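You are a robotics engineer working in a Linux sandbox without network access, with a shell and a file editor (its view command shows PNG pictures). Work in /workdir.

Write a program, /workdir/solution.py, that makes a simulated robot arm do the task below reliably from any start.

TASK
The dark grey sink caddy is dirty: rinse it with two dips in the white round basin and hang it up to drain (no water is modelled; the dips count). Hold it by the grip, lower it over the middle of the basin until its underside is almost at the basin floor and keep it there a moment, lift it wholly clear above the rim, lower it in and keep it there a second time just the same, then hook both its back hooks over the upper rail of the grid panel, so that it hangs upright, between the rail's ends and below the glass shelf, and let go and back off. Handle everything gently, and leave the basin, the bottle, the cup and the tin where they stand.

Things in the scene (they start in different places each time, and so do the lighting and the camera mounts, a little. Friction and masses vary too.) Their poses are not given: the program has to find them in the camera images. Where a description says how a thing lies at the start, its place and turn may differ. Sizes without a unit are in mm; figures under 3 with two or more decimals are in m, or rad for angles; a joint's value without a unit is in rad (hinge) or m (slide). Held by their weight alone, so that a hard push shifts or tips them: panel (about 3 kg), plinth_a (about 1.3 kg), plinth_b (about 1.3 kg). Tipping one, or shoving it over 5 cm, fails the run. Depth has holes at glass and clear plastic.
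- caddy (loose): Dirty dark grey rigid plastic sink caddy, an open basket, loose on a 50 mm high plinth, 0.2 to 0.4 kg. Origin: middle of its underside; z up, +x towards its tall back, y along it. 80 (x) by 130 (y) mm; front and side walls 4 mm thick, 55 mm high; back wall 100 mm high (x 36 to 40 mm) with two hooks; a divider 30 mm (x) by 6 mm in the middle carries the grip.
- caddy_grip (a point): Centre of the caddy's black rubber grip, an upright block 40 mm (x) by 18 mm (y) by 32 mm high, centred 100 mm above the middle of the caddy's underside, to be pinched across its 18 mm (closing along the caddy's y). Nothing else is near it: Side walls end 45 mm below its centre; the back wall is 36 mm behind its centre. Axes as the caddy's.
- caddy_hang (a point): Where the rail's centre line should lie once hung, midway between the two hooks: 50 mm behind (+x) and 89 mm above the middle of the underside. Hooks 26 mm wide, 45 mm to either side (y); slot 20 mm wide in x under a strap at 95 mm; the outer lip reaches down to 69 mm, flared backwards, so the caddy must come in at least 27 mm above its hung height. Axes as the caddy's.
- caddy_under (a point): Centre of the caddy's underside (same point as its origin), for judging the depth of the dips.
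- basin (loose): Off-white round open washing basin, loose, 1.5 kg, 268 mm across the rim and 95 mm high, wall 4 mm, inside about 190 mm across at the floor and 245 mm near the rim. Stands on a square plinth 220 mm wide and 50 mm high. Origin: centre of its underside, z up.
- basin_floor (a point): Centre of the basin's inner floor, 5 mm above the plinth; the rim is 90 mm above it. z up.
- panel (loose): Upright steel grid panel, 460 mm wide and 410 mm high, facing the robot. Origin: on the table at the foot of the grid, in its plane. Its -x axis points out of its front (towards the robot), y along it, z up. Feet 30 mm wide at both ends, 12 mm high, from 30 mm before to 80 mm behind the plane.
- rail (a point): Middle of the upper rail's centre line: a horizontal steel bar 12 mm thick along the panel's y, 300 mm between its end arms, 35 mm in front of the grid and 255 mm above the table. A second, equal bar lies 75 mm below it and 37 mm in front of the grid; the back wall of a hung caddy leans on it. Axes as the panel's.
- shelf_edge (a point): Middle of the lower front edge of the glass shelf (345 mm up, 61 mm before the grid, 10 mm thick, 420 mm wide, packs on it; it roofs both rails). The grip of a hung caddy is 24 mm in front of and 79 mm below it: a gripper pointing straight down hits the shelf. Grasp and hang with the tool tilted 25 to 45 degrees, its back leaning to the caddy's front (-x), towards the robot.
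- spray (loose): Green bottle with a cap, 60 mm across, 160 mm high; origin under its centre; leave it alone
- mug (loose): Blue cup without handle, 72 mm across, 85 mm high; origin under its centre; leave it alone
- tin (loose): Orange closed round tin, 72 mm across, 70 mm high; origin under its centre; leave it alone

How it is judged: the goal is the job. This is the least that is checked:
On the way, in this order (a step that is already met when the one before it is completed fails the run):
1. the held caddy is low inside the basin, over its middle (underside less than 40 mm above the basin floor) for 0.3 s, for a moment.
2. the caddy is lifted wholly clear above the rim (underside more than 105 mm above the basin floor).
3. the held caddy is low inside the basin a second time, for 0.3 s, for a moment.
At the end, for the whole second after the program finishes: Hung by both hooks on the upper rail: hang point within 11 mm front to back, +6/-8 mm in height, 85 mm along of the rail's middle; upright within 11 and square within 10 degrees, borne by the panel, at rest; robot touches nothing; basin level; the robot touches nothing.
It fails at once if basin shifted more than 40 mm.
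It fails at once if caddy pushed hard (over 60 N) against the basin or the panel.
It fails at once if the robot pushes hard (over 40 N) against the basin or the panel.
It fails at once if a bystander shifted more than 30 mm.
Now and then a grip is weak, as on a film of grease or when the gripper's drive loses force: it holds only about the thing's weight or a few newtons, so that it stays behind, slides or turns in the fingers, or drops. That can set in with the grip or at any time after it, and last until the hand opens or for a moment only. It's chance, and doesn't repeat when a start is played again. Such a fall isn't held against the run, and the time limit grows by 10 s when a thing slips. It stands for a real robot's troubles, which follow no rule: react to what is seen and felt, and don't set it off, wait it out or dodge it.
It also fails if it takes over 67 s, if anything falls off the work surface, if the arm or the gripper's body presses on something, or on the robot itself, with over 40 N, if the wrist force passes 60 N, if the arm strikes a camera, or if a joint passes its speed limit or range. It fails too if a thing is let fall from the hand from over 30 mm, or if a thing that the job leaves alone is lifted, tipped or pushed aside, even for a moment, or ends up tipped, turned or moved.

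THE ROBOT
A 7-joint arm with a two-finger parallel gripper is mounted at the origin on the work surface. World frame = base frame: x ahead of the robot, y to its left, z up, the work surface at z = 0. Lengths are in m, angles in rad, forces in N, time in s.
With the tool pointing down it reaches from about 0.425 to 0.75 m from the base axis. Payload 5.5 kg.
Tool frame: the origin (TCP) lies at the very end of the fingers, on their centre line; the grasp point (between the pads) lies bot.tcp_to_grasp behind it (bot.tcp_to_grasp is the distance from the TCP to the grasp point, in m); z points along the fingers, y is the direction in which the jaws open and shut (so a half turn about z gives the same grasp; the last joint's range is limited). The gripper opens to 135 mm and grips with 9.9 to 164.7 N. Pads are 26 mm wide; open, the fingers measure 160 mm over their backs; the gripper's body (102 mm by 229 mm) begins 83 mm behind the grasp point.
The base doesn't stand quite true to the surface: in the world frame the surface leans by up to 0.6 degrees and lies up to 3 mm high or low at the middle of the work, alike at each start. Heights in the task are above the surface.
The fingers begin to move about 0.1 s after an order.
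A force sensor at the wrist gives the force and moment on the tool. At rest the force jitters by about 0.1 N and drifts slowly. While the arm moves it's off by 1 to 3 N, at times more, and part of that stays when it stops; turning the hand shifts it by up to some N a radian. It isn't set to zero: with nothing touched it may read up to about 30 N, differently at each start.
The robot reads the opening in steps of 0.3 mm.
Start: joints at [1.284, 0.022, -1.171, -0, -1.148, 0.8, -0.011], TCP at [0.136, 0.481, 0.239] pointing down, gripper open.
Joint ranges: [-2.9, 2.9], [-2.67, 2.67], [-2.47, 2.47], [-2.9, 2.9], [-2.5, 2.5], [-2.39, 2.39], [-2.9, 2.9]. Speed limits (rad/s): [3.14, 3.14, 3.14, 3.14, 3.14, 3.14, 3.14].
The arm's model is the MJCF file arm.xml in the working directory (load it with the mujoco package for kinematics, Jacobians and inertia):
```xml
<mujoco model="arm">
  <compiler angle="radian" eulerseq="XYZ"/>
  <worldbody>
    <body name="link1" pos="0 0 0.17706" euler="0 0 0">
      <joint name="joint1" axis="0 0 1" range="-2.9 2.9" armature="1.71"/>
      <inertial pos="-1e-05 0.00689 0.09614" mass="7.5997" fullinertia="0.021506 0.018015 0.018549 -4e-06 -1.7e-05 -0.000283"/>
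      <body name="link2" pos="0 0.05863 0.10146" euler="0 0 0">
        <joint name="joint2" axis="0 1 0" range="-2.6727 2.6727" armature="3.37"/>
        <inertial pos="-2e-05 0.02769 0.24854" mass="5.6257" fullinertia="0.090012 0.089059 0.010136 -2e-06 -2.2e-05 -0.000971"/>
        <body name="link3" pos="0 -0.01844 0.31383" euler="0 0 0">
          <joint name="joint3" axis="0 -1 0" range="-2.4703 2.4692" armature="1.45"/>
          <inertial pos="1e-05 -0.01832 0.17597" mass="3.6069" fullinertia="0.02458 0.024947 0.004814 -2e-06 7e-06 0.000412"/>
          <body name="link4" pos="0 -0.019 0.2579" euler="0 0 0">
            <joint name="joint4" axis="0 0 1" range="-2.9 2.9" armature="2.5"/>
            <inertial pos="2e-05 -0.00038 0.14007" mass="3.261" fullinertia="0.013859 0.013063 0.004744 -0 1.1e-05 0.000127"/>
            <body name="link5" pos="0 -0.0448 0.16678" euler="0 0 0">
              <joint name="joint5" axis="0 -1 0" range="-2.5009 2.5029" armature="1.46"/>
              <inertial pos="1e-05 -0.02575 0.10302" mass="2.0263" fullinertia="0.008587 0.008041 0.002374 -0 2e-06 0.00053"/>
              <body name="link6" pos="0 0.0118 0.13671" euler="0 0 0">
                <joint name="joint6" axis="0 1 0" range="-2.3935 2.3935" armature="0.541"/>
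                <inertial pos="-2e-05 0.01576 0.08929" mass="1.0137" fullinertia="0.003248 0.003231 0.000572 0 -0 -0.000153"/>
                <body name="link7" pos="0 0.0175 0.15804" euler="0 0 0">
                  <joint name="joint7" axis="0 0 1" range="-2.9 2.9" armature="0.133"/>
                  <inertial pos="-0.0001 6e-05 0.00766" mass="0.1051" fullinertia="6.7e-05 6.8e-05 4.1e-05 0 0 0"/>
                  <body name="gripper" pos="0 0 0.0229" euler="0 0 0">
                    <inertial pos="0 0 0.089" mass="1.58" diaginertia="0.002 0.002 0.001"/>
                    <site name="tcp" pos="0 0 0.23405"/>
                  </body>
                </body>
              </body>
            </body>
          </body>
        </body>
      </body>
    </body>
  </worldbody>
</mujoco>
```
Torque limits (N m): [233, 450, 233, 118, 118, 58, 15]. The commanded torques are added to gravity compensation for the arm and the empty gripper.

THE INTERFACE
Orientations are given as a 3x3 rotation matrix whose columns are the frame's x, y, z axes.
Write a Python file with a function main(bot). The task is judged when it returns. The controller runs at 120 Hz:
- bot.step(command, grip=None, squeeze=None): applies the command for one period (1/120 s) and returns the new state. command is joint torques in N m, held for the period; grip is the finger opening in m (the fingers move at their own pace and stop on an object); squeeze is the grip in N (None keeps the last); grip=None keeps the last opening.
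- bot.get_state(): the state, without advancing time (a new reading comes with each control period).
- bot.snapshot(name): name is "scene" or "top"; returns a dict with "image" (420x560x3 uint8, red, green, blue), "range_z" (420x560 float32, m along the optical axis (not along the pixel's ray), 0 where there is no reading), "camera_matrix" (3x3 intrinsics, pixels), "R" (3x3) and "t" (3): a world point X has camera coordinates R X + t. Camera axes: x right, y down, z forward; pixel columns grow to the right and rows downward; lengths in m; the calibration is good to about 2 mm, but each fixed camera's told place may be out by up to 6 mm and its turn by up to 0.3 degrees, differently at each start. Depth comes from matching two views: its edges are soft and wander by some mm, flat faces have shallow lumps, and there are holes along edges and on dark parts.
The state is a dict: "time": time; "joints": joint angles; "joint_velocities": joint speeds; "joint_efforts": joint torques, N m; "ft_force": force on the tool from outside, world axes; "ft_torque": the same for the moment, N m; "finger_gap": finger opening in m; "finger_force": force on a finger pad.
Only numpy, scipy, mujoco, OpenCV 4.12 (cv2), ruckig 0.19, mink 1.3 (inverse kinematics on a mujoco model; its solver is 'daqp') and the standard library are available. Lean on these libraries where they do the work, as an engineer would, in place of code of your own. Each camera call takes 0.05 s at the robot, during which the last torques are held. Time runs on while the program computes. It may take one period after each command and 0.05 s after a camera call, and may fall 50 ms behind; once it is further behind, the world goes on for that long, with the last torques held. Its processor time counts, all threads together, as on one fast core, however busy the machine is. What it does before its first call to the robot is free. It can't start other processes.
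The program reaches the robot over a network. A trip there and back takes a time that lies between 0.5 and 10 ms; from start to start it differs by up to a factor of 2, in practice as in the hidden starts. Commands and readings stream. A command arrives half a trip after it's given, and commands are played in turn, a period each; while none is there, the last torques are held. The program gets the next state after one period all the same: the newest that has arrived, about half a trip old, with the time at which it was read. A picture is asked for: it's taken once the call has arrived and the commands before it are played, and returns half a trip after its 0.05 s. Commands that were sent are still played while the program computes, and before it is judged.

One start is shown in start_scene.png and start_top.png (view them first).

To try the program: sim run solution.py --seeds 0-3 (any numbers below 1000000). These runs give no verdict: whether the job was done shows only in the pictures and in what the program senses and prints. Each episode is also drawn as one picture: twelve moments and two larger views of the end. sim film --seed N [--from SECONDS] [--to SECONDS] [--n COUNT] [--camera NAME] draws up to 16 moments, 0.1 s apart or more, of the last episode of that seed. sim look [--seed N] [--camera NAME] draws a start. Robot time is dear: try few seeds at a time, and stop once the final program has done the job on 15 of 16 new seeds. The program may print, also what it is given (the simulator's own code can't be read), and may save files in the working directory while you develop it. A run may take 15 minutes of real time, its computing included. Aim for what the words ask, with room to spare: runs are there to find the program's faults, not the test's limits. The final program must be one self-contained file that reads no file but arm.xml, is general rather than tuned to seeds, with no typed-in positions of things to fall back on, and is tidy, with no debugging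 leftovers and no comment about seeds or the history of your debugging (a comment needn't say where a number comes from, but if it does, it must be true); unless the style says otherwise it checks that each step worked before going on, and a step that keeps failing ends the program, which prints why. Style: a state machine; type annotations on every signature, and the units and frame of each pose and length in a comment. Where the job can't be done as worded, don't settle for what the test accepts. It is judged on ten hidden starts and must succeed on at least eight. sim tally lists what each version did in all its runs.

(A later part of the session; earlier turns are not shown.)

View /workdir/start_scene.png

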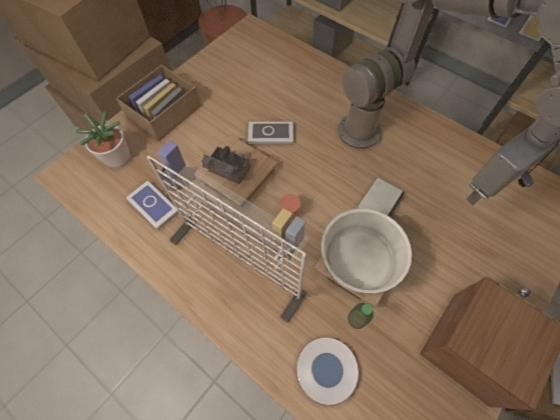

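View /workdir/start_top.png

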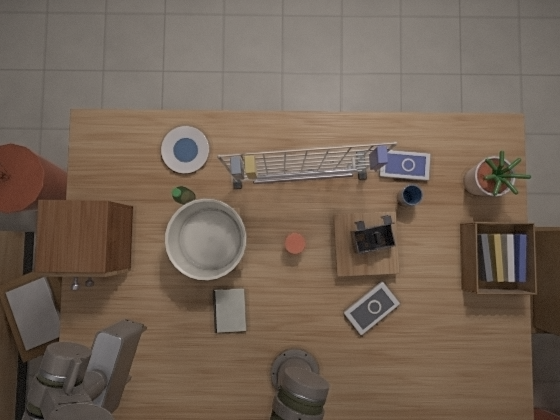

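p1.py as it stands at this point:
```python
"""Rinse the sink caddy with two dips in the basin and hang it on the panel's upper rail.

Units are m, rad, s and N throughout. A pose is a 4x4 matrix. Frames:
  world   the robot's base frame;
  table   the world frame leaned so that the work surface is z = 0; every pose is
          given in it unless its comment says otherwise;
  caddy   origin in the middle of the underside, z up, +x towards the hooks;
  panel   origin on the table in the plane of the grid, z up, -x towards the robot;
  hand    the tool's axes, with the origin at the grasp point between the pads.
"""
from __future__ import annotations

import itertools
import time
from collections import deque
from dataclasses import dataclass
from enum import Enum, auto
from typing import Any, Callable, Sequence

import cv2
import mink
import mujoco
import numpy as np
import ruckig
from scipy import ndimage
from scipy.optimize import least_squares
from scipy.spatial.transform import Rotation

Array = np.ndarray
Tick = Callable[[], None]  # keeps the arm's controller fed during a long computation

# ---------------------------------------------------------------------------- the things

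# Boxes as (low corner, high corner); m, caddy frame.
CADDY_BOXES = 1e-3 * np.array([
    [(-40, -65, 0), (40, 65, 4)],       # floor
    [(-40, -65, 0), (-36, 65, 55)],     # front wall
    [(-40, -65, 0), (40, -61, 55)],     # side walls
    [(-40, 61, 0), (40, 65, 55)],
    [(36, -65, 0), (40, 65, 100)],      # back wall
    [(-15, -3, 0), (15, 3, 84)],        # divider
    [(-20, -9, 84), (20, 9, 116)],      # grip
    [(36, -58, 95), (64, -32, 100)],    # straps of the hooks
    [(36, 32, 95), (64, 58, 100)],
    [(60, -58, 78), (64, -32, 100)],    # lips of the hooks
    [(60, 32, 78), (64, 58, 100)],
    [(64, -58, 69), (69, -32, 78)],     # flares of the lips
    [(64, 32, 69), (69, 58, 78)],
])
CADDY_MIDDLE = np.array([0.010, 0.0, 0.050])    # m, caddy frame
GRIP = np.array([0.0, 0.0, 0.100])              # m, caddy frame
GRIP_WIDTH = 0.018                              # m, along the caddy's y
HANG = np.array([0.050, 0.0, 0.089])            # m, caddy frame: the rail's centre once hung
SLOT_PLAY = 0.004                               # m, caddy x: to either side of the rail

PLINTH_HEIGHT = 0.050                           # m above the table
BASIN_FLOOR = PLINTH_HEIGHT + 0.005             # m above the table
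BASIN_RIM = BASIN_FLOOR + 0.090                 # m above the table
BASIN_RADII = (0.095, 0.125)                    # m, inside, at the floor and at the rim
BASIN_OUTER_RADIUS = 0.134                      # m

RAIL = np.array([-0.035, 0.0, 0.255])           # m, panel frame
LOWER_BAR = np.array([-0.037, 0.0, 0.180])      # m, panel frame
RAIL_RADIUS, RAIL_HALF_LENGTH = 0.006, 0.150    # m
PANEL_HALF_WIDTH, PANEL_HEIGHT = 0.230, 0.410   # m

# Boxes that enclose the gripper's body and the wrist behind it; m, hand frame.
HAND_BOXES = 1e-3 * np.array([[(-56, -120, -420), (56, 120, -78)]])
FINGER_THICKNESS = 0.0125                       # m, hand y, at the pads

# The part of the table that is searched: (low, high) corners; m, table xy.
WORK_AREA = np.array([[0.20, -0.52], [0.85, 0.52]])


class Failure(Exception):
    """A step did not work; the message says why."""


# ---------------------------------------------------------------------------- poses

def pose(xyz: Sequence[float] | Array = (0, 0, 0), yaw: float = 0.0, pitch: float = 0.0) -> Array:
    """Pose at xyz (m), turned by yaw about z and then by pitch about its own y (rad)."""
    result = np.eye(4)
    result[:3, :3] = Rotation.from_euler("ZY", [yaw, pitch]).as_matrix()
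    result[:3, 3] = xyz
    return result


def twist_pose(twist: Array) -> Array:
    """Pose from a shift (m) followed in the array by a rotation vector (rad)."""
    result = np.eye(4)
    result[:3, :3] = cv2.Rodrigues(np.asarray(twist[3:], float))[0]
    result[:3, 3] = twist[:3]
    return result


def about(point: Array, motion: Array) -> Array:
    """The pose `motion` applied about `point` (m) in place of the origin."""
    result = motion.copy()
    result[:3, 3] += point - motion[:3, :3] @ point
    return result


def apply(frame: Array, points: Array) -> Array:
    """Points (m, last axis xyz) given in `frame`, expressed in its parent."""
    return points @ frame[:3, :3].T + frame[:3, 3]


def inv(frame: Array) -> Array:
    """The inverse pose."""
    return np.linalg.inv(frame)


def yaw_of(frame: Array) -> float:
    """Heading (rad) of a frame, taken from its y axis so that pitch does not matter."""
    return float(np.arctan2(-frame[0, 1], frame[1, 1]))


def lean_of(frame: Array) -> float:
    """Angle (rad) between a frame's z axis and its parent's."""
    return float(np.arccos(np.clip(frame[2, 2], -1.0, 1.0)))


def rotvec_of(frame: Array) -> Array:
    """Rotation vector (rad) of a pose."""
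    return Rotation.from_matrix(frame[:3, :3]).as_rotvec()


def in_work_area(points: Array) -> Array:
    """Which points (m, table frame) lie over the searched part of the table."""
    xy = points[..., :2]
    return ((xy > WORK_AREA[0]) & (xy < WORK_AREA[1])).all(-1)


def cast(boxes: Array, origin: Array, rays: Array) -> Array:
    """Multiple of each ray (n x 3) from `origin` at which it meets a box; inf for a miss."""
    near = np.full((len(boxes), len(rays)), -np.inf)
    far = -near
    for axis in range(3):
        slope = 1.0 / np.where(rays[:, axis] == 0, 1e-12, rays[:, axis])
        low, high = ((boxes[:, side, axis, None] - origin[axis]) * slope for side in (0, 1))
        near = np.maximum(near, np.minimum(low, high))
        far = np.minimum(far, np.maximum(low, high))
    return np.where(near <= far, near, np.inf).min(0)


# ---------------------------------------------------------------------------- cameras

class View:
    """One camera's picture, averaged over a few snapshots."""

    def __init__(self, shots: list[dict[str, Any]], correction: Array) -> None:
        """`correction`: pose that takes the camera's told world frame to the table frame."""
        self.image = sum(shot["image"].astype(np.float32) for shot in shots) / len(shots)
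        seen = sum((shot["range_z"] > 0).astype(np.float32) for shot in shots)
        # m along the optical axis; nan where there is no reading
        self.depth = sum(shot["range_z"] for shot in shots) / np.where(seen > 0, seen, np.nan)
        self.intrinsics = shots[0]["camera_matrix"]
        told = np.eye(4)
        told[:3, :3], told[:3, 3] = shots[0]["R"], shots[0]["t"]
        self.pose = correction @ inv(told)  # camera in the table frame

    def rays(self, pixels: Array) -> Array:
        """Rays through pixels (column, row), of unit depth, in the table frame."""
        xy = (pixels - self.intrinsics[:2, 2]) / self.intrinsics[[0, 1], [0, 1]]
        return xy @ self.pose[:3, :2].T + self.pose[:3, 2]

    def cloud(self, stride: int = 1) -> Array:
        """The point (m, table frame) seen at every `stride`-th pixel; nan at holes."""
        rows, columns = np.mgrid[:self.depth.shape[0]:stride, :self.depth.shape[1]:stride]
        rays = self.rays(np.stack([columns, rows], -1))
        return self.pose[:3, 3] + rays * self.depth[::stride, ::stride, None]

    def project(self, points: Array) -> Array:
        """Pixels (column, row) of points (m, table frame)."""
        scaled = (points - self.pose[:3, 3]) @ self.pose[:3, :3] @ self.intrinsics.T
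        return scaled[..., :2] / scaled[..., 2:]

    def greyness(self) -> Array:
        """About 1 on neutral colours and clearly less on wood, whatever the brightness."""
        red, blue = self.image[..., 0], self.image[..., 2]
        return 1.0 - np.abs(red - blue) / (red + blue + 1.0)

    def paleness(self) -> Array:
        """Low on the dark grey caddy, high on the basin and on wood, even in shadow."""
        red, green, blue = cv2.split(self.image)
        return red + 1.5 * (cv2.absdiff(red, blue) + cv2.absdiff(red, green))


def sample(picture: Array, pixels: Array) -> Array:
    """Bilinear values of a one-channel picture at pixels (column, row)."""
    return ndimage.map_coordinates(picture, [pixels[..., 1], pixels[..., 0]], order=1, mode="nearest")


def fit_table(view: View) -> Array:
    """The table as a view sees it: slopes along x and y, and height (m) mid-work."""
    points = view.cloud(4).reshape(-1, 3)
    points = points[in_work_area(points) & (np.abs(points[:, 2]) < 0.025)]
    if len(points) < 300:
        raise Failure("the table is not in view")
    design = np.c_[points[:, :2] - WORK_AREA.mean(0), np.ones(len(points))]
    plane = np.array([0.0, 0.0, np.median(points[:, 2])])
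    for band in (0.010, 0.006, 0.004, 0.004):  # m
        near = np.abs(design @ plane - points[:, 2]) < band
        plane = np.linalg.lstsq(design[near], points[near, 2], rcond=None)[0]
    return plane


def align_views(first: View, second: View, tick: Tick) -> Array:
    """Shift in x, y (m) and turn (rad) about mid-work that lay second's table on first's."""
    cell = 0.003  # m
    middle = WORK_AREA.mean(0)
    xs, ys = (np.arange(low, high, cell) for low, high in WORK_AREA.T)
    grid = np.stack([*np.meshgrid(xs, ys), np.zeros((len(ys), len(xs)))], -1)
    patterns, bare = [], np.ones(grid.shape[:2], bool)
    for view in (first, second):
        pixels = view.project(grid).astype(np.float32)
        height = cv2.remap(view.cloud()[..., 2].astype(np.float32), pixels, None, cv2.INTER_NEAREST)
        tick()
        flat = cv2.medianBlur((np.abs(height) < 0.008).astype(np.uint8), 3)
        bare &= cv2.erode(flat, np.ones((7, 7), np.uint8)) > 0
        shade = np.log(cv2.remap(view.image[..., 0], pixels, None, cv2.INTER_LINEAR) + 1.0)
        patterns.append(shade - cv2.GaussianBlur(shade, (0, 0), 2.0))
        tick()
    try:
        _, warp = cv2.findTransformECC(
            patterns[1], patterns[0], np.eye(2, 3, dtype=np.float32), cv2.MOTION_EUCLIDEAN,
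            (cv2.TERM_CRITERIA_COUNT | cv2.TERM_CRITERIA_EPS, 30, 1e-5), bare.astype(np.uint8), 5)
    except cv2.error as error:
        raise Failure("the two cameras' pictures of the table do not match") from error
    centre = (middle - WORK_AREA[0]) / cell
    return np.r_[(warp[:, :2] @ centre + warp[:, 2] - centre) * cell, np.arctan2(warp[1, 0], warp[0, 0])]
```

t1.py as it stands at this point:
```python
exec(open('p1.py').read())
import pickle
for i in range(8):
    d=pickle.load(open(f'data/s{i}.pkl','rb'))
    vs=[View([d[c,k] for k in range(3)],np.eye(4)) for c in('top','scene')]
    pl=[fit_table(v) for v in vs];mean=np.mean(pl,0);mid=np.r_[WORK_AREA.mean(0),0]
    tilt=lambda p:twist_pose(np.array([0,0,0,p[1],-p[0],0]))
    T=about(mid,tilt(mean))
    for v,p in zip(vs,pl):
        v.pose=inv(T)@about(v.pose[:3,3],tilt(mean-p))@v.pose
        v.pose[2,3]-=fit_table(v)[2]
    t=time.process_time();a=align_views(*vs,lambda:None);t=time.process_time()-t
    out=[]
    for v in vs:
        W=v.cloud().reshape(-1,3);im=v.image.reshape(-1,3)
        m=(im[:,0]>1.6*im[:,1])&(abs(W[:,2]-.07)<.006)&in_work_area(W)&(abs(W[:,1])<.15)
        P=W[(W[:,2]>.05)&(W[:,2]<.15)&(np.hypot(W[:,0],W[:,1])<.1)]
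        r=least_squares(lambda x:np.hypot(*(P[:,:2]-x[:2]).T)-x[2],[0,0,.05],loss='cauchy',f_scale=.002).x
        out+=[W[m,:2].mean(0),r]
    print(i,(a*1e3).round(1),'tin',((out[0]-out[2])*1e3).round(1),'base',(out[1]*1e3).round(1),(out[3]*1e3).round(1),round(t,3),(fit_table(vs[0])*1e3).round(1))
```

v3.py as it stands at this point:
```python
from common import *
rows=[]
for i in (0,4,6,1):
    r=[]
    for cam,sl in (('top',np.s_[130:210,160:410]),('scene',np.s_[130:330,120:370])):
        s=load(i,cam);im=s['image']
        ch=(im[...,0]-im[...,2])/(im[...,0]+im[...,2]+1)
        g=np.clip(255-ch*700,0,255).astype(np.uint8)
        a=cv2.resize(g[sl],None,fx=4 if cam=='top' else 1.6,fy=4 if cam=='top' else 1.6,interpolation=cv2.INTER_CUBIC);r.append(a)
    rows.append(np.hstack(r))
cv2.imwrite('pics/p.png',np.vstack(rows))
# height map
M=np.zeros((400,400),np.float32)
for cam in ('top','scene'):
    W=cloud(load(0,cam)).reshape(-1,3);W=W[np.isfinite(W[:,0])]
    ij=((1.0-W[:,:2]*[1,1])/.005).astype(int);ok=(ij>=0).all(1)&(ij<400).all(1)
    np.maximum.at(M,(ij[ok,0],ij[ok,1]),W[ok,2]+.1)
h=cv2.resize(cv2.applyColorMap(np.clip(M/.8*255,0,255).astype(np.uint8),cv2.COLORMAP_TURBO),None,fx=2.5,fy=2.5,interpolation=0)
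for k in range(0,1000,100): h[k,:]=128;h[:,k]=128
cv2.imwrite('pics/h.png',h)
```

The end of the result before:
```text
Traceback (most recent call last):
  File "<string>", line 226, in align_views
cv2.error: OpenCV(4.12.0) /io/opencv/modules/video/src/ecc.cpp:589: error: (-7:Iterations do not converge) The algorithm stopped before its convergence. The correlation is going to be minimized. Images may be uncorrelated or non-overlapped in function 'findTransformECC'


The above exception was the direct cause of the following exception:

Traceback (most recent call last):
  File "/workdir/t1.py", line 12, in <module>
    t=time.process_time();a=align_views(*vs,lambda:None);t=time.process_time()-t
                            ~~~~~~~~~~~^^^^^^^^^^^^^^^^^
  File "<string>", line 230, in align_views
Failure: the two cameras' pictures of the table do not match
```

```bash
cd /workdir; sed -i 's/patterns\[1\], patterns\[0\], np.eye/patterns[1] * bare, patterns[0] * bare, np.eye/; s/30, 1e-5), bare.astype(np.uint8), 5)/30, 1e-5), None, 5)/' p1.py; python t1.py
```

```text
0 [34.1  1.8 -2.8] tin [-27.1  -7.1] base [ 4.1  3.2 59.5] [-0.   1.3 55.7] 0.142 [-0.2  0.  -0. ]
1 [-1.7  2.3  0.4] tin [-0.2 22.9] base [-1.5  3.3 63.4] [ 1.1  2.2 58. ] 0.052 [-0.1 -0.   0. ]
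2 [ 4.6 -1.   1.1] tin [ 2.5 -5.8] base [ 9.4  3.6 57.3] [ 9.3  8.4 54.6] 0.056 [ 0.1 -0.1  0. ]
3 [ 2.8 -4.6 -1.7] tin [-0.8 -5.1] base [ 5.  -0.1 57.5] [ 8.1 -3.7 55.4] 0.059 [-0.1 -0.1 -0. ]
4 [-2.9 -0.8 -7.2] tin [-32.4 -19.1] base [-3.6  2.6 59.1] [ 5.6 -0.2 54.9] 0.043 [-0.  -0.1  0. ]
5 [-5.8 -2.3 -6.5] tin [-6.4 -2.2] base [-4.3  0.6 62. ] [ 9.9 -0.6 55. ] 0.053 [ 0.2  0.  -0. ]
6 [-4.8  1.  -1. ] tin [nan nan] base [ 5.3 -3.7 56. ] [ 7.4 -5.9 58.4] 0.053 [-0.1 -0.2 -0. ]
7 [-1.5 -1.5  4.9] tin [-5.6 -5.6] base [-5.8 -2.4 60.7] [-6.6 -0.6 59.6] 0.057 [0.1 0.  0. ]
/workdir/t1.py:19: RuntimeWarning: Mean of empty slice.
  out+=[W[m,:2].mean(0),r]
numpy/_core/_methods.py:136: RuntimeWarning: invalid value encountered in divide
  ret = um.true_divide(
```

```bash
cd /workdir; python - <<'E'
s=open('p1.py').read()
s=s[:s.index('def align_views')]
open('p1.py','w').write(s)
E
cat > p2.py <<'E'
def level_views(views: Sequence[View]) -> Array:
    """Move each view so that it sees the table at z = 0; returns the table frame in the world.

    The table's lean is the mean of what the cameras see; the rest is their own error.
    """
    def lean(plane: Array) -> Array:
        return twist_pose(np.array([0.0, 0.0, 0.0, plane[1], -plane[0], 0.0]))

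    planes = [fit_table(view) for view in views]
    mean = np.mean(planes, axis=0)
    table = about(np.r_[WORK_AREA.mean(0), 0.0], lean(mean))
    for view, plane in zip(views, planes):
        view.pose = inv(table) @ about(view.pose[:3, 3], lean(mean - plane)) @ view.pose
        view.pose[2, 3] -= fit_table(view)[2]
    return table


# ---------------------------------------------------------------------------- basin and panel

def find_basin(view: View) -> Array:
    """Centre of the basin (m, table xy), from a cone fitted to the inside of its wall."""
    points = view.cloud()[(view.greyness() > 0.8) & (view.image[..., 1] > 60)]
    height = points[:, 2]
    points = points[in_work_area(points) & (height > BASIN_FLOOR + 0.015) & (height < BASIN_RIM - 0.015)]
    radii = np.interp(points[:, 2], [BASIN_FLOOR, BASIN_RIM], BASIN_RADII)

    # Every point votes for the centres that lie at its height's radius from it.
    angles = np.linspace(0, 2 * np.pi, 90, endpoint=False)
    votes = points[::2, None, :2] + radii[::2, None, None] * np.c_[np.cos(angles), np.sin(angles)]
    tally, xs, ys = np.histogram2d(*votes.reshape(-1, 2).T, bins=(80, 130), range=WORK_AREA.T)
    i, j = np.unravel_index(ndimage.gaussian_filter(tally, 1.0).argmax(), tally.shape)

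    def misfit(guess: Array) -> Array:
        return np.linalg.norm(points[:, :2] - guess[:2], axis=1) - radii - guess[2]

    fit = least_squares(misfit, [xs[i:i + 2].mean(), ys[j:j + 2].mean(), 0.0],
                        loss="cauchy", f_scale=0.002, x_scale=0.01).x
    if np.sum(np.abs(misfit(fit)) < 0.005) < 250 or abs(fit[2]) > 0.012:
        raise Failure("the basin was not found")
    return fit[:2]


def panel_outline() -> tuple[Array, Array]:
    """Points on the panel's outline from above, and outward directions (m, panel frame)."""
    bar = 0.004  # m, half the thickness of the panel's frame
    top = PANEL_HEIGHT - bar
    x, _, z = LOWER_BAR
    runs = [((bar, -0.20, top), (bar, 0.20, top), (1, 0, 0), 30),
            ((x - RAIL_RADIUS, -0.14, z), (x - RAIL_RADIUS, 0.14, z), (-1, 0, 0), 30)]
    for side in (-1, 1):
        y, end = side * PANEL_HALF_WIDTH, side * RAIL_HALF_LENGTH
        runs += [((0, y, 0.25), (0, y, top), (0, side, 0), 8),
                 ((x - 0.002, end, z), (x + 0.002, end, z), (0, side, 0), 3)]
    return (np.vstack([np.linspace(first, last, count) for first, last, _, count in runs]),
            np.vstack([np.tile(outward, (count, 1)) for _, _, outward, count in runs]))


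def find_panel(view: View, tick: Tick) -> Array:
    """Pose of the panel: roughly from its tall points, then from its grey outline on the wood."""
    cloud = view.cloud()
    reach = np.linalg.norm(cloud[..., :2], axis=-1)
    tall = cloud[in_work_area(cloud) & (cloud[..., 2] > 0.30) & (cloud[..., 2] < 0.50)
                 & (reach > 0.45) & (cloud[..., 0] > 0.40)][:, :2]
    if len(tall) < 100:
        raise Failure("the panel was not found")
    along = np.linalg.svd(tall - tall.mean(0), full_matrices=False)[2][0]
    along *= np.sign(along[1])
    back = np.array([along[1], -along[0]])
    centre = along * np.percentile(tall @ along, [1, 99]).mean() + back * np.percentile(tall @ back, 90)
    best = np.r_[centre, np.arctan2(back[1], back[0])]  # x, y (m) and yaw (rad)

    grey = cv2.GaussianBlur(np.minimum(view.greyness(), 0.95), (0, 0), 0.5)
    outline, outward = panel_outline()
    probes = np.stack([outline - 0.003 * outward, outline + 0.003 * outward])
    contrast = 0.0
    for spans, counts in (((0.024, 0.030, 0.08), (17, 7, 13)), ((0.003, 0.014, 0.014), (9, 13, 9)),
                          ((0.001, 0.002, 0.004), (7, 5, 7))):
        dx, dy, turns = (np.linspace(-span, span, count) for span, count in zip(spans, counts))
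        shifts = np.array([(x, y, 0.0) for x in dx for y in dy])
        results = []
        for turn in turns:
            frame = pose((*best[:2], 0.0), best[2] + turn)
            values = sample(grey, view.project(apply(frame, probes + shifts[:, None, None])))
            scores = (values[:, 0] - values[:, 1]).mean(1)
            results.append((scores.max(), *apply(frame, shifts[scores.argmax()])[:2], best[2] + turn))
            tick()
        contrast, best = max(results)[0], np.array(max(results)[1:])

    panel = pose((*best[:2], 0.0), best[2])
    off_bar = np.abs(apply(inv(panel), cloud[in_work_area(cloud)]) - LOWER_BAR)
    if contrast < 0.03 or np.sum((off_bar < (0.015, RAIL_HALF_LENGTH, 0.040)).all(1)) < 40:
        raise Failure("the panel's rails were not found")
    return panel


# ---------------------------------------------------------------------------- the caddy

@dataclass
class Sighting:
    """A pose of the caddy and how well the pictures bear it out."""
    pose: Array      # caddy in the table frame
    support: float   # share of the caddy's unhidden pixels that agree with it
    pixels: int      # how many such pixels there were


class CaddyFinder:
    """Fits the caddy's box model to depth and to outlines in the colour pictures."""

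    VOXEL = 0.002   # m
    REACH = 0.110   # m, half the side of the distance field about CADDY_MIDDLE
    DARK = 125.0    # paleness below which a pixel may be the caddy

    def __init__(self) -> None:
        # For each voxel, the vector (m, caddy frame) to it from the nearest point of the caddy.
        steps = np.arange(-self.REACH, self.REACH + 1e-6, self.VOXEL)
        voxels = (np.stack(np.meshgrid(steps, steps, steps, indexing="ij"), -1) + CADDY_MIDDLE)
        self.field = np.ones(voxels.shape, np.float32)
        for low, high in CADDY_BOXES:
            away = voxels - np.clip(voxels, low, high)
            nearer = (away ** 2).sum(-1) < (self.field ** 2).sum(-1)
            self.field[nearer] = away[nearer]

        # Points along the boxes' edges and the edges' directions (m, caddy frame).
        points, directions = [], []
        for box, axis in itertools.product(CADDY_BOXES, range(3)):
            for sides in itertools.product((0, 1), repeat=2):
                for place in np.arange(box[0, axis] + 0.006, box[1, axis] - 0.004, 0.008):
                    points.append(box[np.insert(sides, axis, 0), range(3)])
                    points[-1][axis] = place
                    directions.append(np.eye(3)[axis])
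        _, distinct = np.unique(np.round(np.c_[points, directions], 4), axis=0, return_index=True)
        self.edges, self.edge_directions = np.array(points)[distinct], np.array(directions)[distinct]
        self.corners = np.array([corner for box in CADDY_BOXES for corner in itertools.product(*box.T)])

    def search(self, views: Sequence[View], hand: Array, tick: Tick) -> Sighting:
        """Find the caddy anywhere on the table, on any of its sides; views[0] looks down."""
        top = views[0]
        cloud = top.cloud()
        tick()
        dark = ((top.paleness() < self.DARK) & (top.greyness() > 0.8) & in_work_area(cloud)
                & (cloud[..., 2] < 0.32))
        closed = cv2.morphologyEx(dark.astype(np.uint8), cv2.MORPH_CLOSE, np.ones((3, 3), np.uint8))
        _, labels = cv2.connectedComponents(closed)
        raised = np.bincount(labels[dark & (cloud[..., 2] > 0.03)], minlength=1)
        tick()
        found = []
        for label in np.argsort(-raised)[:2]:
            if raised[label] < max(80, 0.5 * raised.max()):
                continue
            points = cloud[dark & (labels == label)]
            starts = self._register(points[::max(1, len(points) // 120)], tick)
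            rough = sorted((self.judge(views, start, hand, tick) for start in starts),
                           key=lambda sighting: -sighting.support)
            found += [self.refine(views, sighting.pose, hand, tick) for sighting in rough[:2]]
        if not found:
            raise Failure("the caddy was not found")
        return max(found, key=lambda sighting: sighting.support)

    def _register(self, points: Array, tick: Tick) -> list[Array]:
        """The best distinct caddy poses for points (m, table frame), by ICP from many starts."""
        lies = Rotation.from_rotvec(np.pi / 2 * np.array(
            [(0, 0, 0), (0, 1, 0), (0, -1, 0), (1, 0, 0), (-1, 0, 0), (2, 0, 0)])).as_matrix()
        turns = np.array([pose(yaw=yaw)[:3, :3] @ lie for lie in lies
                          for yaw in np.arange(8) * np.pi / 4])
        middles = np.tile(points.mean(0) - (0.0, 0.0, 0.010), (len(turns), 1))
        distance = np.zeros(0)
        for scale in np.geomspace(0.020, 0.005, 16):  # m
            local = (points - middles[:, None]) @ turns
            index = np.clip(np.rint((local + self.REACH) / self.VOXEL).astype(int), 0, len(self.field) - 1)
            away = self.field[index[..., 0], index[..., 1], index[..., 2]]
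            distance = np.linalg.norm(away, axis=-1)
            normal = away / np.maximum(distance, 1e-6)[..., None]
            jacobian = np.concatenate([normal, np.cross(local, normal)], -1)
            weighted = (jacobian / (1 + (distance / scale) ** 2)[..., None]).transpose(0, 2, 1)
            step = np.linalg.solve(weighted @ jacobian + np.diag([1.0] * 3 + [0.003] * 3),
                                   weighted @ distance[..., None])
            middles += (turns @ step[:, :3])[..., 0]
            turns = turns @ Rotation.from_rotvec(step[:, 3:, 0]).as_matrix()
            tick()
        poses: list[Array] = []
        for k in np.argsort(np.minimum(distance, 0.010).mean(1)):
            candidate = np.eye(4)
            candidate[:3, :3], candidate[:3, 3] = turns[k], middles[k] - turns[k] @ CADDY_MIDDLE
            if all(np.linalg.norm(rotvec_of(inv(other) @ candidate)) > 0.3 for other in poses):
                poses.append(candidate)
            if len(poses) == 6:
                break
        return poses

    @staticmethod
    def _depths(view: View, boxes: Array, frame: Array, pixels: Array) -> Array:
        """Depth (m) at which pixels would show boxes that are posed at `frame`."""
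        return cast(boxes, apply(inv(frame), view.pose[:3, 3]), view.rays(pixels) @ frame[:3, :3])

    def _hidden(self, view: View, caddy: Array, hand: Array, pixels: Array) -> Array:
        """Which pixels show the hand, something in front of the caddy, or nothing at all."""
        fingers = np.array([[(-0.020, -0.045, -0.080), (0.020, 0.045, 0.014)]])
        behind_hand = np.isfinite(self._depths(view, np.vstack([HAND_BOXES, fingers]), hand, pixels))
        nearest = ((apply(caddy, self.corners) - view.pose[:3, 3]) @ view.pose[:3, 2]).min()
        index = np.clip(np.rint(pixels).astype(int), 0, np.array(view.depth.shape[::-1]) - 1)
        depth = view.depth[index[:, 1], index[:, 0]]
        return behind_hand | ~(depth > nearest - 0.025)

    def _window(self, view: View, caddy: Array) -> tuple[Array, Array]:
        """Pixels (rows x columns x 2) around the caddy and the model's depth (m) at each."""
        corners = view.project(apply(caddy, self.corners))
        size = np.array(view.depth.shape[::-1])
        low = np.clip(corners.min(0).astype(int) - 2, 0, size - 2)
        high = np.clip(corners.max(0).astype(int) + 4, low + 2, size)
        pixels = np.stack(np.meshgrid(np.arange(low[0], high[0]), np.arange(low[1], high[1])), -1)
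        return pixels, self._depths(view, CADDY_BOXES, caddy, pixels.reshape(-1, 2)).reshape(pixels.shape[:2])

    def judge(self, views: Sequence[View], caddy: Array, hand: Array, tick: Tick) -> Sighting:
        """How well the views bear out a caddy pose."""
        agreeing = total = 0
        for view in views:
            pixels, model = self._window(view, caddy)
            depth = view.depth[pixels[..., 1], pixels[..., 0]]
            shown = np.isfinite(model) & ~self._hidden(
                view, caddy, hand, pixels.reshape(-1, 2)).reshape(model.shape)
            # Depth edges are soft, so any depth between a pixel's neighbours' will do.
            agrees = ((depth > ndimage.minimum_filter(model, 3) - 0.007)
                      & (depth < np.minimum(ndimage.maximum_filter(model, 3), model + 0.040) + 0.007))
            agreeing += int(np.sum(agrees & shown))
            total += int(np.sum(shown))
            tick()
        return Sighting(caddy, agreeing / max(total, 1), total)

    def refine(self, views: Sequence[View], caddy: Array, hand: Array, tick: Tick,
               freedoms: Array = np.eye(6)) -> Sighting:
        """Improve a caddy pose by Gauss-Newton steps.

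        `freedoms` has the allowed motions as columns: shift and turn about the grip, caddy axes.
        """
        pictures = []
        for view in views:
            pictures.append(np.log(view.paleness() + 40.0))
            tick()
        for spread in (4.0, 3.0, 2.0, 1.5, 1.0, 1.0, 1.0):
            rows = []
            for view, picture in zip(views, pictures):
                rows.append(self._depth_rows(view, caddy, hand))
                tick()
                rows.append(self._outline_rows(view, picture, caddy, hand, spread))
                tick()
            points, slopes, errors = (np.concatenate(part) for part in zip(*rows))
            jacobian = np.c_[slopes, np.cross(points - GRIP, slopes)] @ freedoms
            weighted = jacobian.T / (1 + (errors / spread) ** 2)
            damping = freedoms.T @ np.diag([1e5] * 3 + [3e2] * 3) @ freedoms
            step = freedoms @ np.linalg.solve(weighted @ jacobian + damping, weighted @ errors)
            caddy = caddy @ about(GRIP, twist_pose(step))
        return self.judge(views, caddy, hand, tick)

    def _depth_rows(self, view: View, caddy: Array, hand: Array) -> tuple[Array, Array, Array]:
        """Points on flat faces (m, caddy frame), error per m that they move, and their errors."""
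        noise = 0.003  # m
        pixels, model = self._window(view, caddy)
        model = np.minimum(model, 9.0)
        flat = (model < 9.0) & (ndimage.maximum_filter(model, 3) - ndimage.minimum_filter(model, 3) < 0.022)
        pixels, model = pixels[flat], model[flat]
        shown = ~self._hidden(view, caddy, hand, pixels)
        pixels, model = pixels[shown], model[shown]
        rays = view.rays(pixels) @ caddy[:3, :3]
        points = apply(inv(caddy), view.pose[:3, 3]) + rays * model[:, None]
        to_faces = np.abs(points[:, None] - CADDY_BOXES.reshape(-1, 3))
        normals = np.eye(3)[to_faces.min(1).argmin(1)]
        errors = (view.depth[pixels[:, 1], pixels[:, 0]] - model) * (rays * normals).sum(1)
        return points, normals / noise, errors / noise

    def _outline_rows(self, view: View, picture: Array, caddy: Array, hand: Array,
                      spread: float) -> tuple[Array, Array, Array]:
        """As _depth_rows, for outline points against the nearest step from dark to pale."""
        noise = 0.3  # pixels
        pixels = view.project(apply(caddy, self.edges))
        tangents = view.project(apply(caddy, self.edges + 0.001 * self.edge_directions)) - pixels
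        normals = tangents[:, ::-1] * (1, -1) / (np.linalg.norm(tangents, axis=1, keepdims=True) + 1e-9)
        hits = [np.isfinite(self._depths(view, CADDY_BOXES, caddy, pixels + offset * normals))
                for offset in (-2.0, -0.1, 0.1, 2.0)]
        on_outline = (hits[0] == hits[1]) & (hits[2] == hits[3]) & (hits[1] != hits[2])
        normals[hits[2]] *= -1
        points, pixels, normals = self.edges[on_outline], pixels[on_outline], normals[on_outline]

        offsets = np.arange(-1.5 - spread, 1.6 + spread, 0.25)  # pixels outward
        line = pixels[:, None] + offsets[:, None] * normals[:, None]
        rise = sample(picture, line + 0.75 * normals[:, None]) - sample(picture, line - 0.75 * normals[:, None])
        peak = rise.max(1, keepdims=True)
        weights = np.maximum(rise - 0.7 * peak, 1e-9)
        errors = (weights * offsets).sum(1) / weights.sum(1)
        usable = ((peak[:, 0] > 0.15) & ~self._hidden(view, caddy, hand, pixels - 2.0 * normals)
                  & ~self._hidden(view, caddy, hand, pixels + 2.5 * normals))
        slopes = np.stack([((view.project(apply(caddy, points + 0.001 * axis)) - pixels) * normals).sum(1)
                           for axis in np.eye(3)], 1) / 0.001
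        return points[usable], slopes[usable] / noise, errors[usable] / noise


E
cat > draw.py <<'E'
def tile(v,T,boxes=None,half=34,z=7):
    boxes=CADDY_BOXES if boxes is None else boxes
    u,w=v.project(apply(T,CADDY_MIDDLE)).astype(int);o=np.array([u-half,w-half])
    im=(255*(v.image[w-half:w+half,u-half:u+half,::-1]/255)**.65).astype(np.uint8)
    im=cv2.resize(im,None,fx=z,fy=z,interpolation=cv2.INTER_CUBIC)
    for b in boxes:
        c=np.array(list(itertools.product(*b.T)));p=((v.project(apply(T,c))-o+.5)*z).astype(int)
        for i in range(8):
            for k in(1,2,4):
                if not i&k: cv2.line(im,tuple(p[i]),tuple(p[i|k]),(0,255,0),1)
    return im
E
cat > t1.py <<'E'
exec(open('p1.py').read()+open('p2.py').read()+open('draw.py').read())
import pickle,sys
F=CaddyFinder();tiles=[];pt=[]
hand=pose((.136,.481,.25),1.28+np.pi,np.pi)
last=[0,0]
def tick():
    t=time.process_time();last[1]=max(last[1],t-last[0]);last[0]=t
for i in range(8):
    d=pickle.load(open(f'data/s{i}.pkl','rb'))
    t=time.process_time()
    vs=[View([d[c,k] for k in range(3)],np.eye(4)) for c in('top','scene')]
    ts=[time.process_time()];T=level_views(vs);ts.append(time.process_time())
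    b=[find_basin(v) for v in vs];ts.append(time.process_time())
    for v,c in zip(vs,b): v.pose[:2,3]+=np.mean(b,0)-c
    P=find_panel(vs[0],tick);ts.append(time.process_time());last[:]=time.process_time(),0
    s=F.search(vs,hand,tick);ts.append(time.process_time())
    f=lambda s:(s.pose[:3,3]*1e3).round(1).tolist()+np.degrees(Rotation.from_matrix(s.pose[:3,:3]).as_euler('ZYX')).round(1).tolist()+[round(s.support,2),s.pixels]
    print(i,'basin',np.mean(b,0).round(3),((b[0]-b[1])*1e3).round(1),'panel',P[:2,3].round(3),round(np.degrees(yaw_of(P)),1),np.diff([t]+ts).round(3),round(last[1],3))
    print('   ',f(s));[print('      ',f(F.refine([v],s.pose,hand,tick))) for v in vs]
    tiles+=[tile(v,s.pose) for v in vs]
    im=cv2.resize(vs[0].image[130:210,160:410,::-1].astype(np.uint8),None,fx=4,fy=4,interpolation=cv2.INTER_CUBIC)
    for p in (vs[0].project(apply(P,np.vstack([panel_outline()[0],np.linspace(RAIL-[0,.15,0],RAIL+[0,.15,0],9)])))-[160,130]+.5)*4: cv2.circle(im,tuple(p.astype(int)),1,(0,0,255),-1)
    pt.append(im)
cv2.imwrite('pics/c0.png',np.vstack([np.hstack(tiles[j:j+4]) for j in range(0,16,4)]))
cv2.imwrite('pics/p.png',np.vstack([np.hstack(pt[j:j+2]) for j in range(0,8,2)]))
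E
OMP_NUM_THREADS=1 OPENBLAS_NUM_THREADS=1 python t1.py
```

View /workdir/pics/c0.png

View /workdir/pics/p.png

```text
0 basin [0.534 0.303] [4.2 6.9] panel [0.702 0.007] -6.6 [0.005 0.006 0.047 0.058 0.116] 0.011
    [467.8, -332.5, 51.4, 14.3, 1.8, 0.3, 0.9, 2038]
       [468.2, -332.7, 52.0, 13.9, 2.6, -0.2, 0.87, 1183]
       [467.1, -330.5, 46.3, 13.6, 1.0, 2.6, 0.93, 866]
1 basin [ 0.519 -0.278] [-6.6  7.8] panel [ 0.677 -0.024] 3.5 [0.002 0.006 0.044 0.06  0.124] 0.01
    [383.9, 316.3, 52.3, -1.2, 2.5, 0.8, 0.88, 2391]
       [386.1, 318.8, 53.0, -1.0, 3.3, 2.2, 0.84, 1146]
       [385.0, 314.8, 51.0, -0.5, 0.5, -0.2, 0.93, 1251]
2 basin [0.484 0.356] [3.3 2.6] panel [ 0.728 -0.027] -2.4 [0.003 0.006 0.043 0.058 0.115] 0.01
    [427.6, -251.1, 50.9, -7.5, 1.0, 0.7, 0.86, 2167]
       [427.6, -252.4, 51.6, -7.7, 0.4, -0.1, 0.86, 1154]
       [425.5, -250.3, 48.3, -8.3, 2.6, 1.0, 0.88, 1012]
3 basin [ 0.432 -0.257] [-3.1 -2.3] panel [ 0.718 -0.032] -7.0 [0.003 0.006 0.041 0.058 0.228] 0.009
    [455.8, 321.1, 50.5, -3.4, 0.8, 0.2, 0.87, 2421]
       [460.2, 321.4, 51.4, -3.7, -0.5, 0.7, 0.85, 1110]
       [455.6, 321.6, 49.5, -4.0, 0.2, -0.1, 0.95, 1290]
4 basin [0.456 0.324] [-3.7  1.5] panel [0.722 0.013] 2.5 [0.003 0.006 0.045 0.061 0.111] 0.01
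    [548.4, -208.3, 50.8, 1.9, 1.2, 0.6, 0.8, 2016]
       [549.9, -208.9, 51.2, 1.1, 1.8, -0.0, 0.67, 1190]
       [546.5, -207.1, 48.6, 1.7, 0.2, 2.3, 0.93, 842]
5 basin [ 0.476 -0.229] [-8.1  0.9] panel [ 0.688 -0.01 ] 0.3 [0.003 0.006 0.044 0.061 0.128] 0.01
    [511.6, 231.2, 50.4, -6.4, -0.1, -1.0, 0.82, 2344]
       [514.1, 235.5, 50.3, -8.1, 0.1, 0.8, 0.78, 1156]
       [507.9, 230.9, 51.0, -3.6, 1.1, -2.6, 0.91, 1187]
6 basin [0.507 0.265] [-5.8  3.5] panel [0.715 0.079] 1.9 [0.003 0.007 0.043 0.06  0.117] 0.01
    [513.8, -308.0, 50.7, -22.1, 0.8, 1.4, 0.88, 2104]
       [520.3, -309.8, 51.4, -23.0, -2.1, 0.9, 0.76, 1237]
       [512.5, -307.7, 49.8, -23.5, 0.9, 1.4, 0.87, 826]
7 basin [ 0.427 -0.201] [-2.6 -0.1] panel [ 0.688 -0.025] -3.7 [0.003 0.006 0.042 0.06  0.226] 0.009
    [458.7, 266.3, 50.5, -17.3, 1.8, -0.3, 0.9, 2494]
       [458.6, 267.6, 50.8, -17.8, 4.0, 0.6, 0.83, 1154]
       [459.9, 265.8, 50.5, -16.9, 0.5, -1.6, 0.95, 1349]
```

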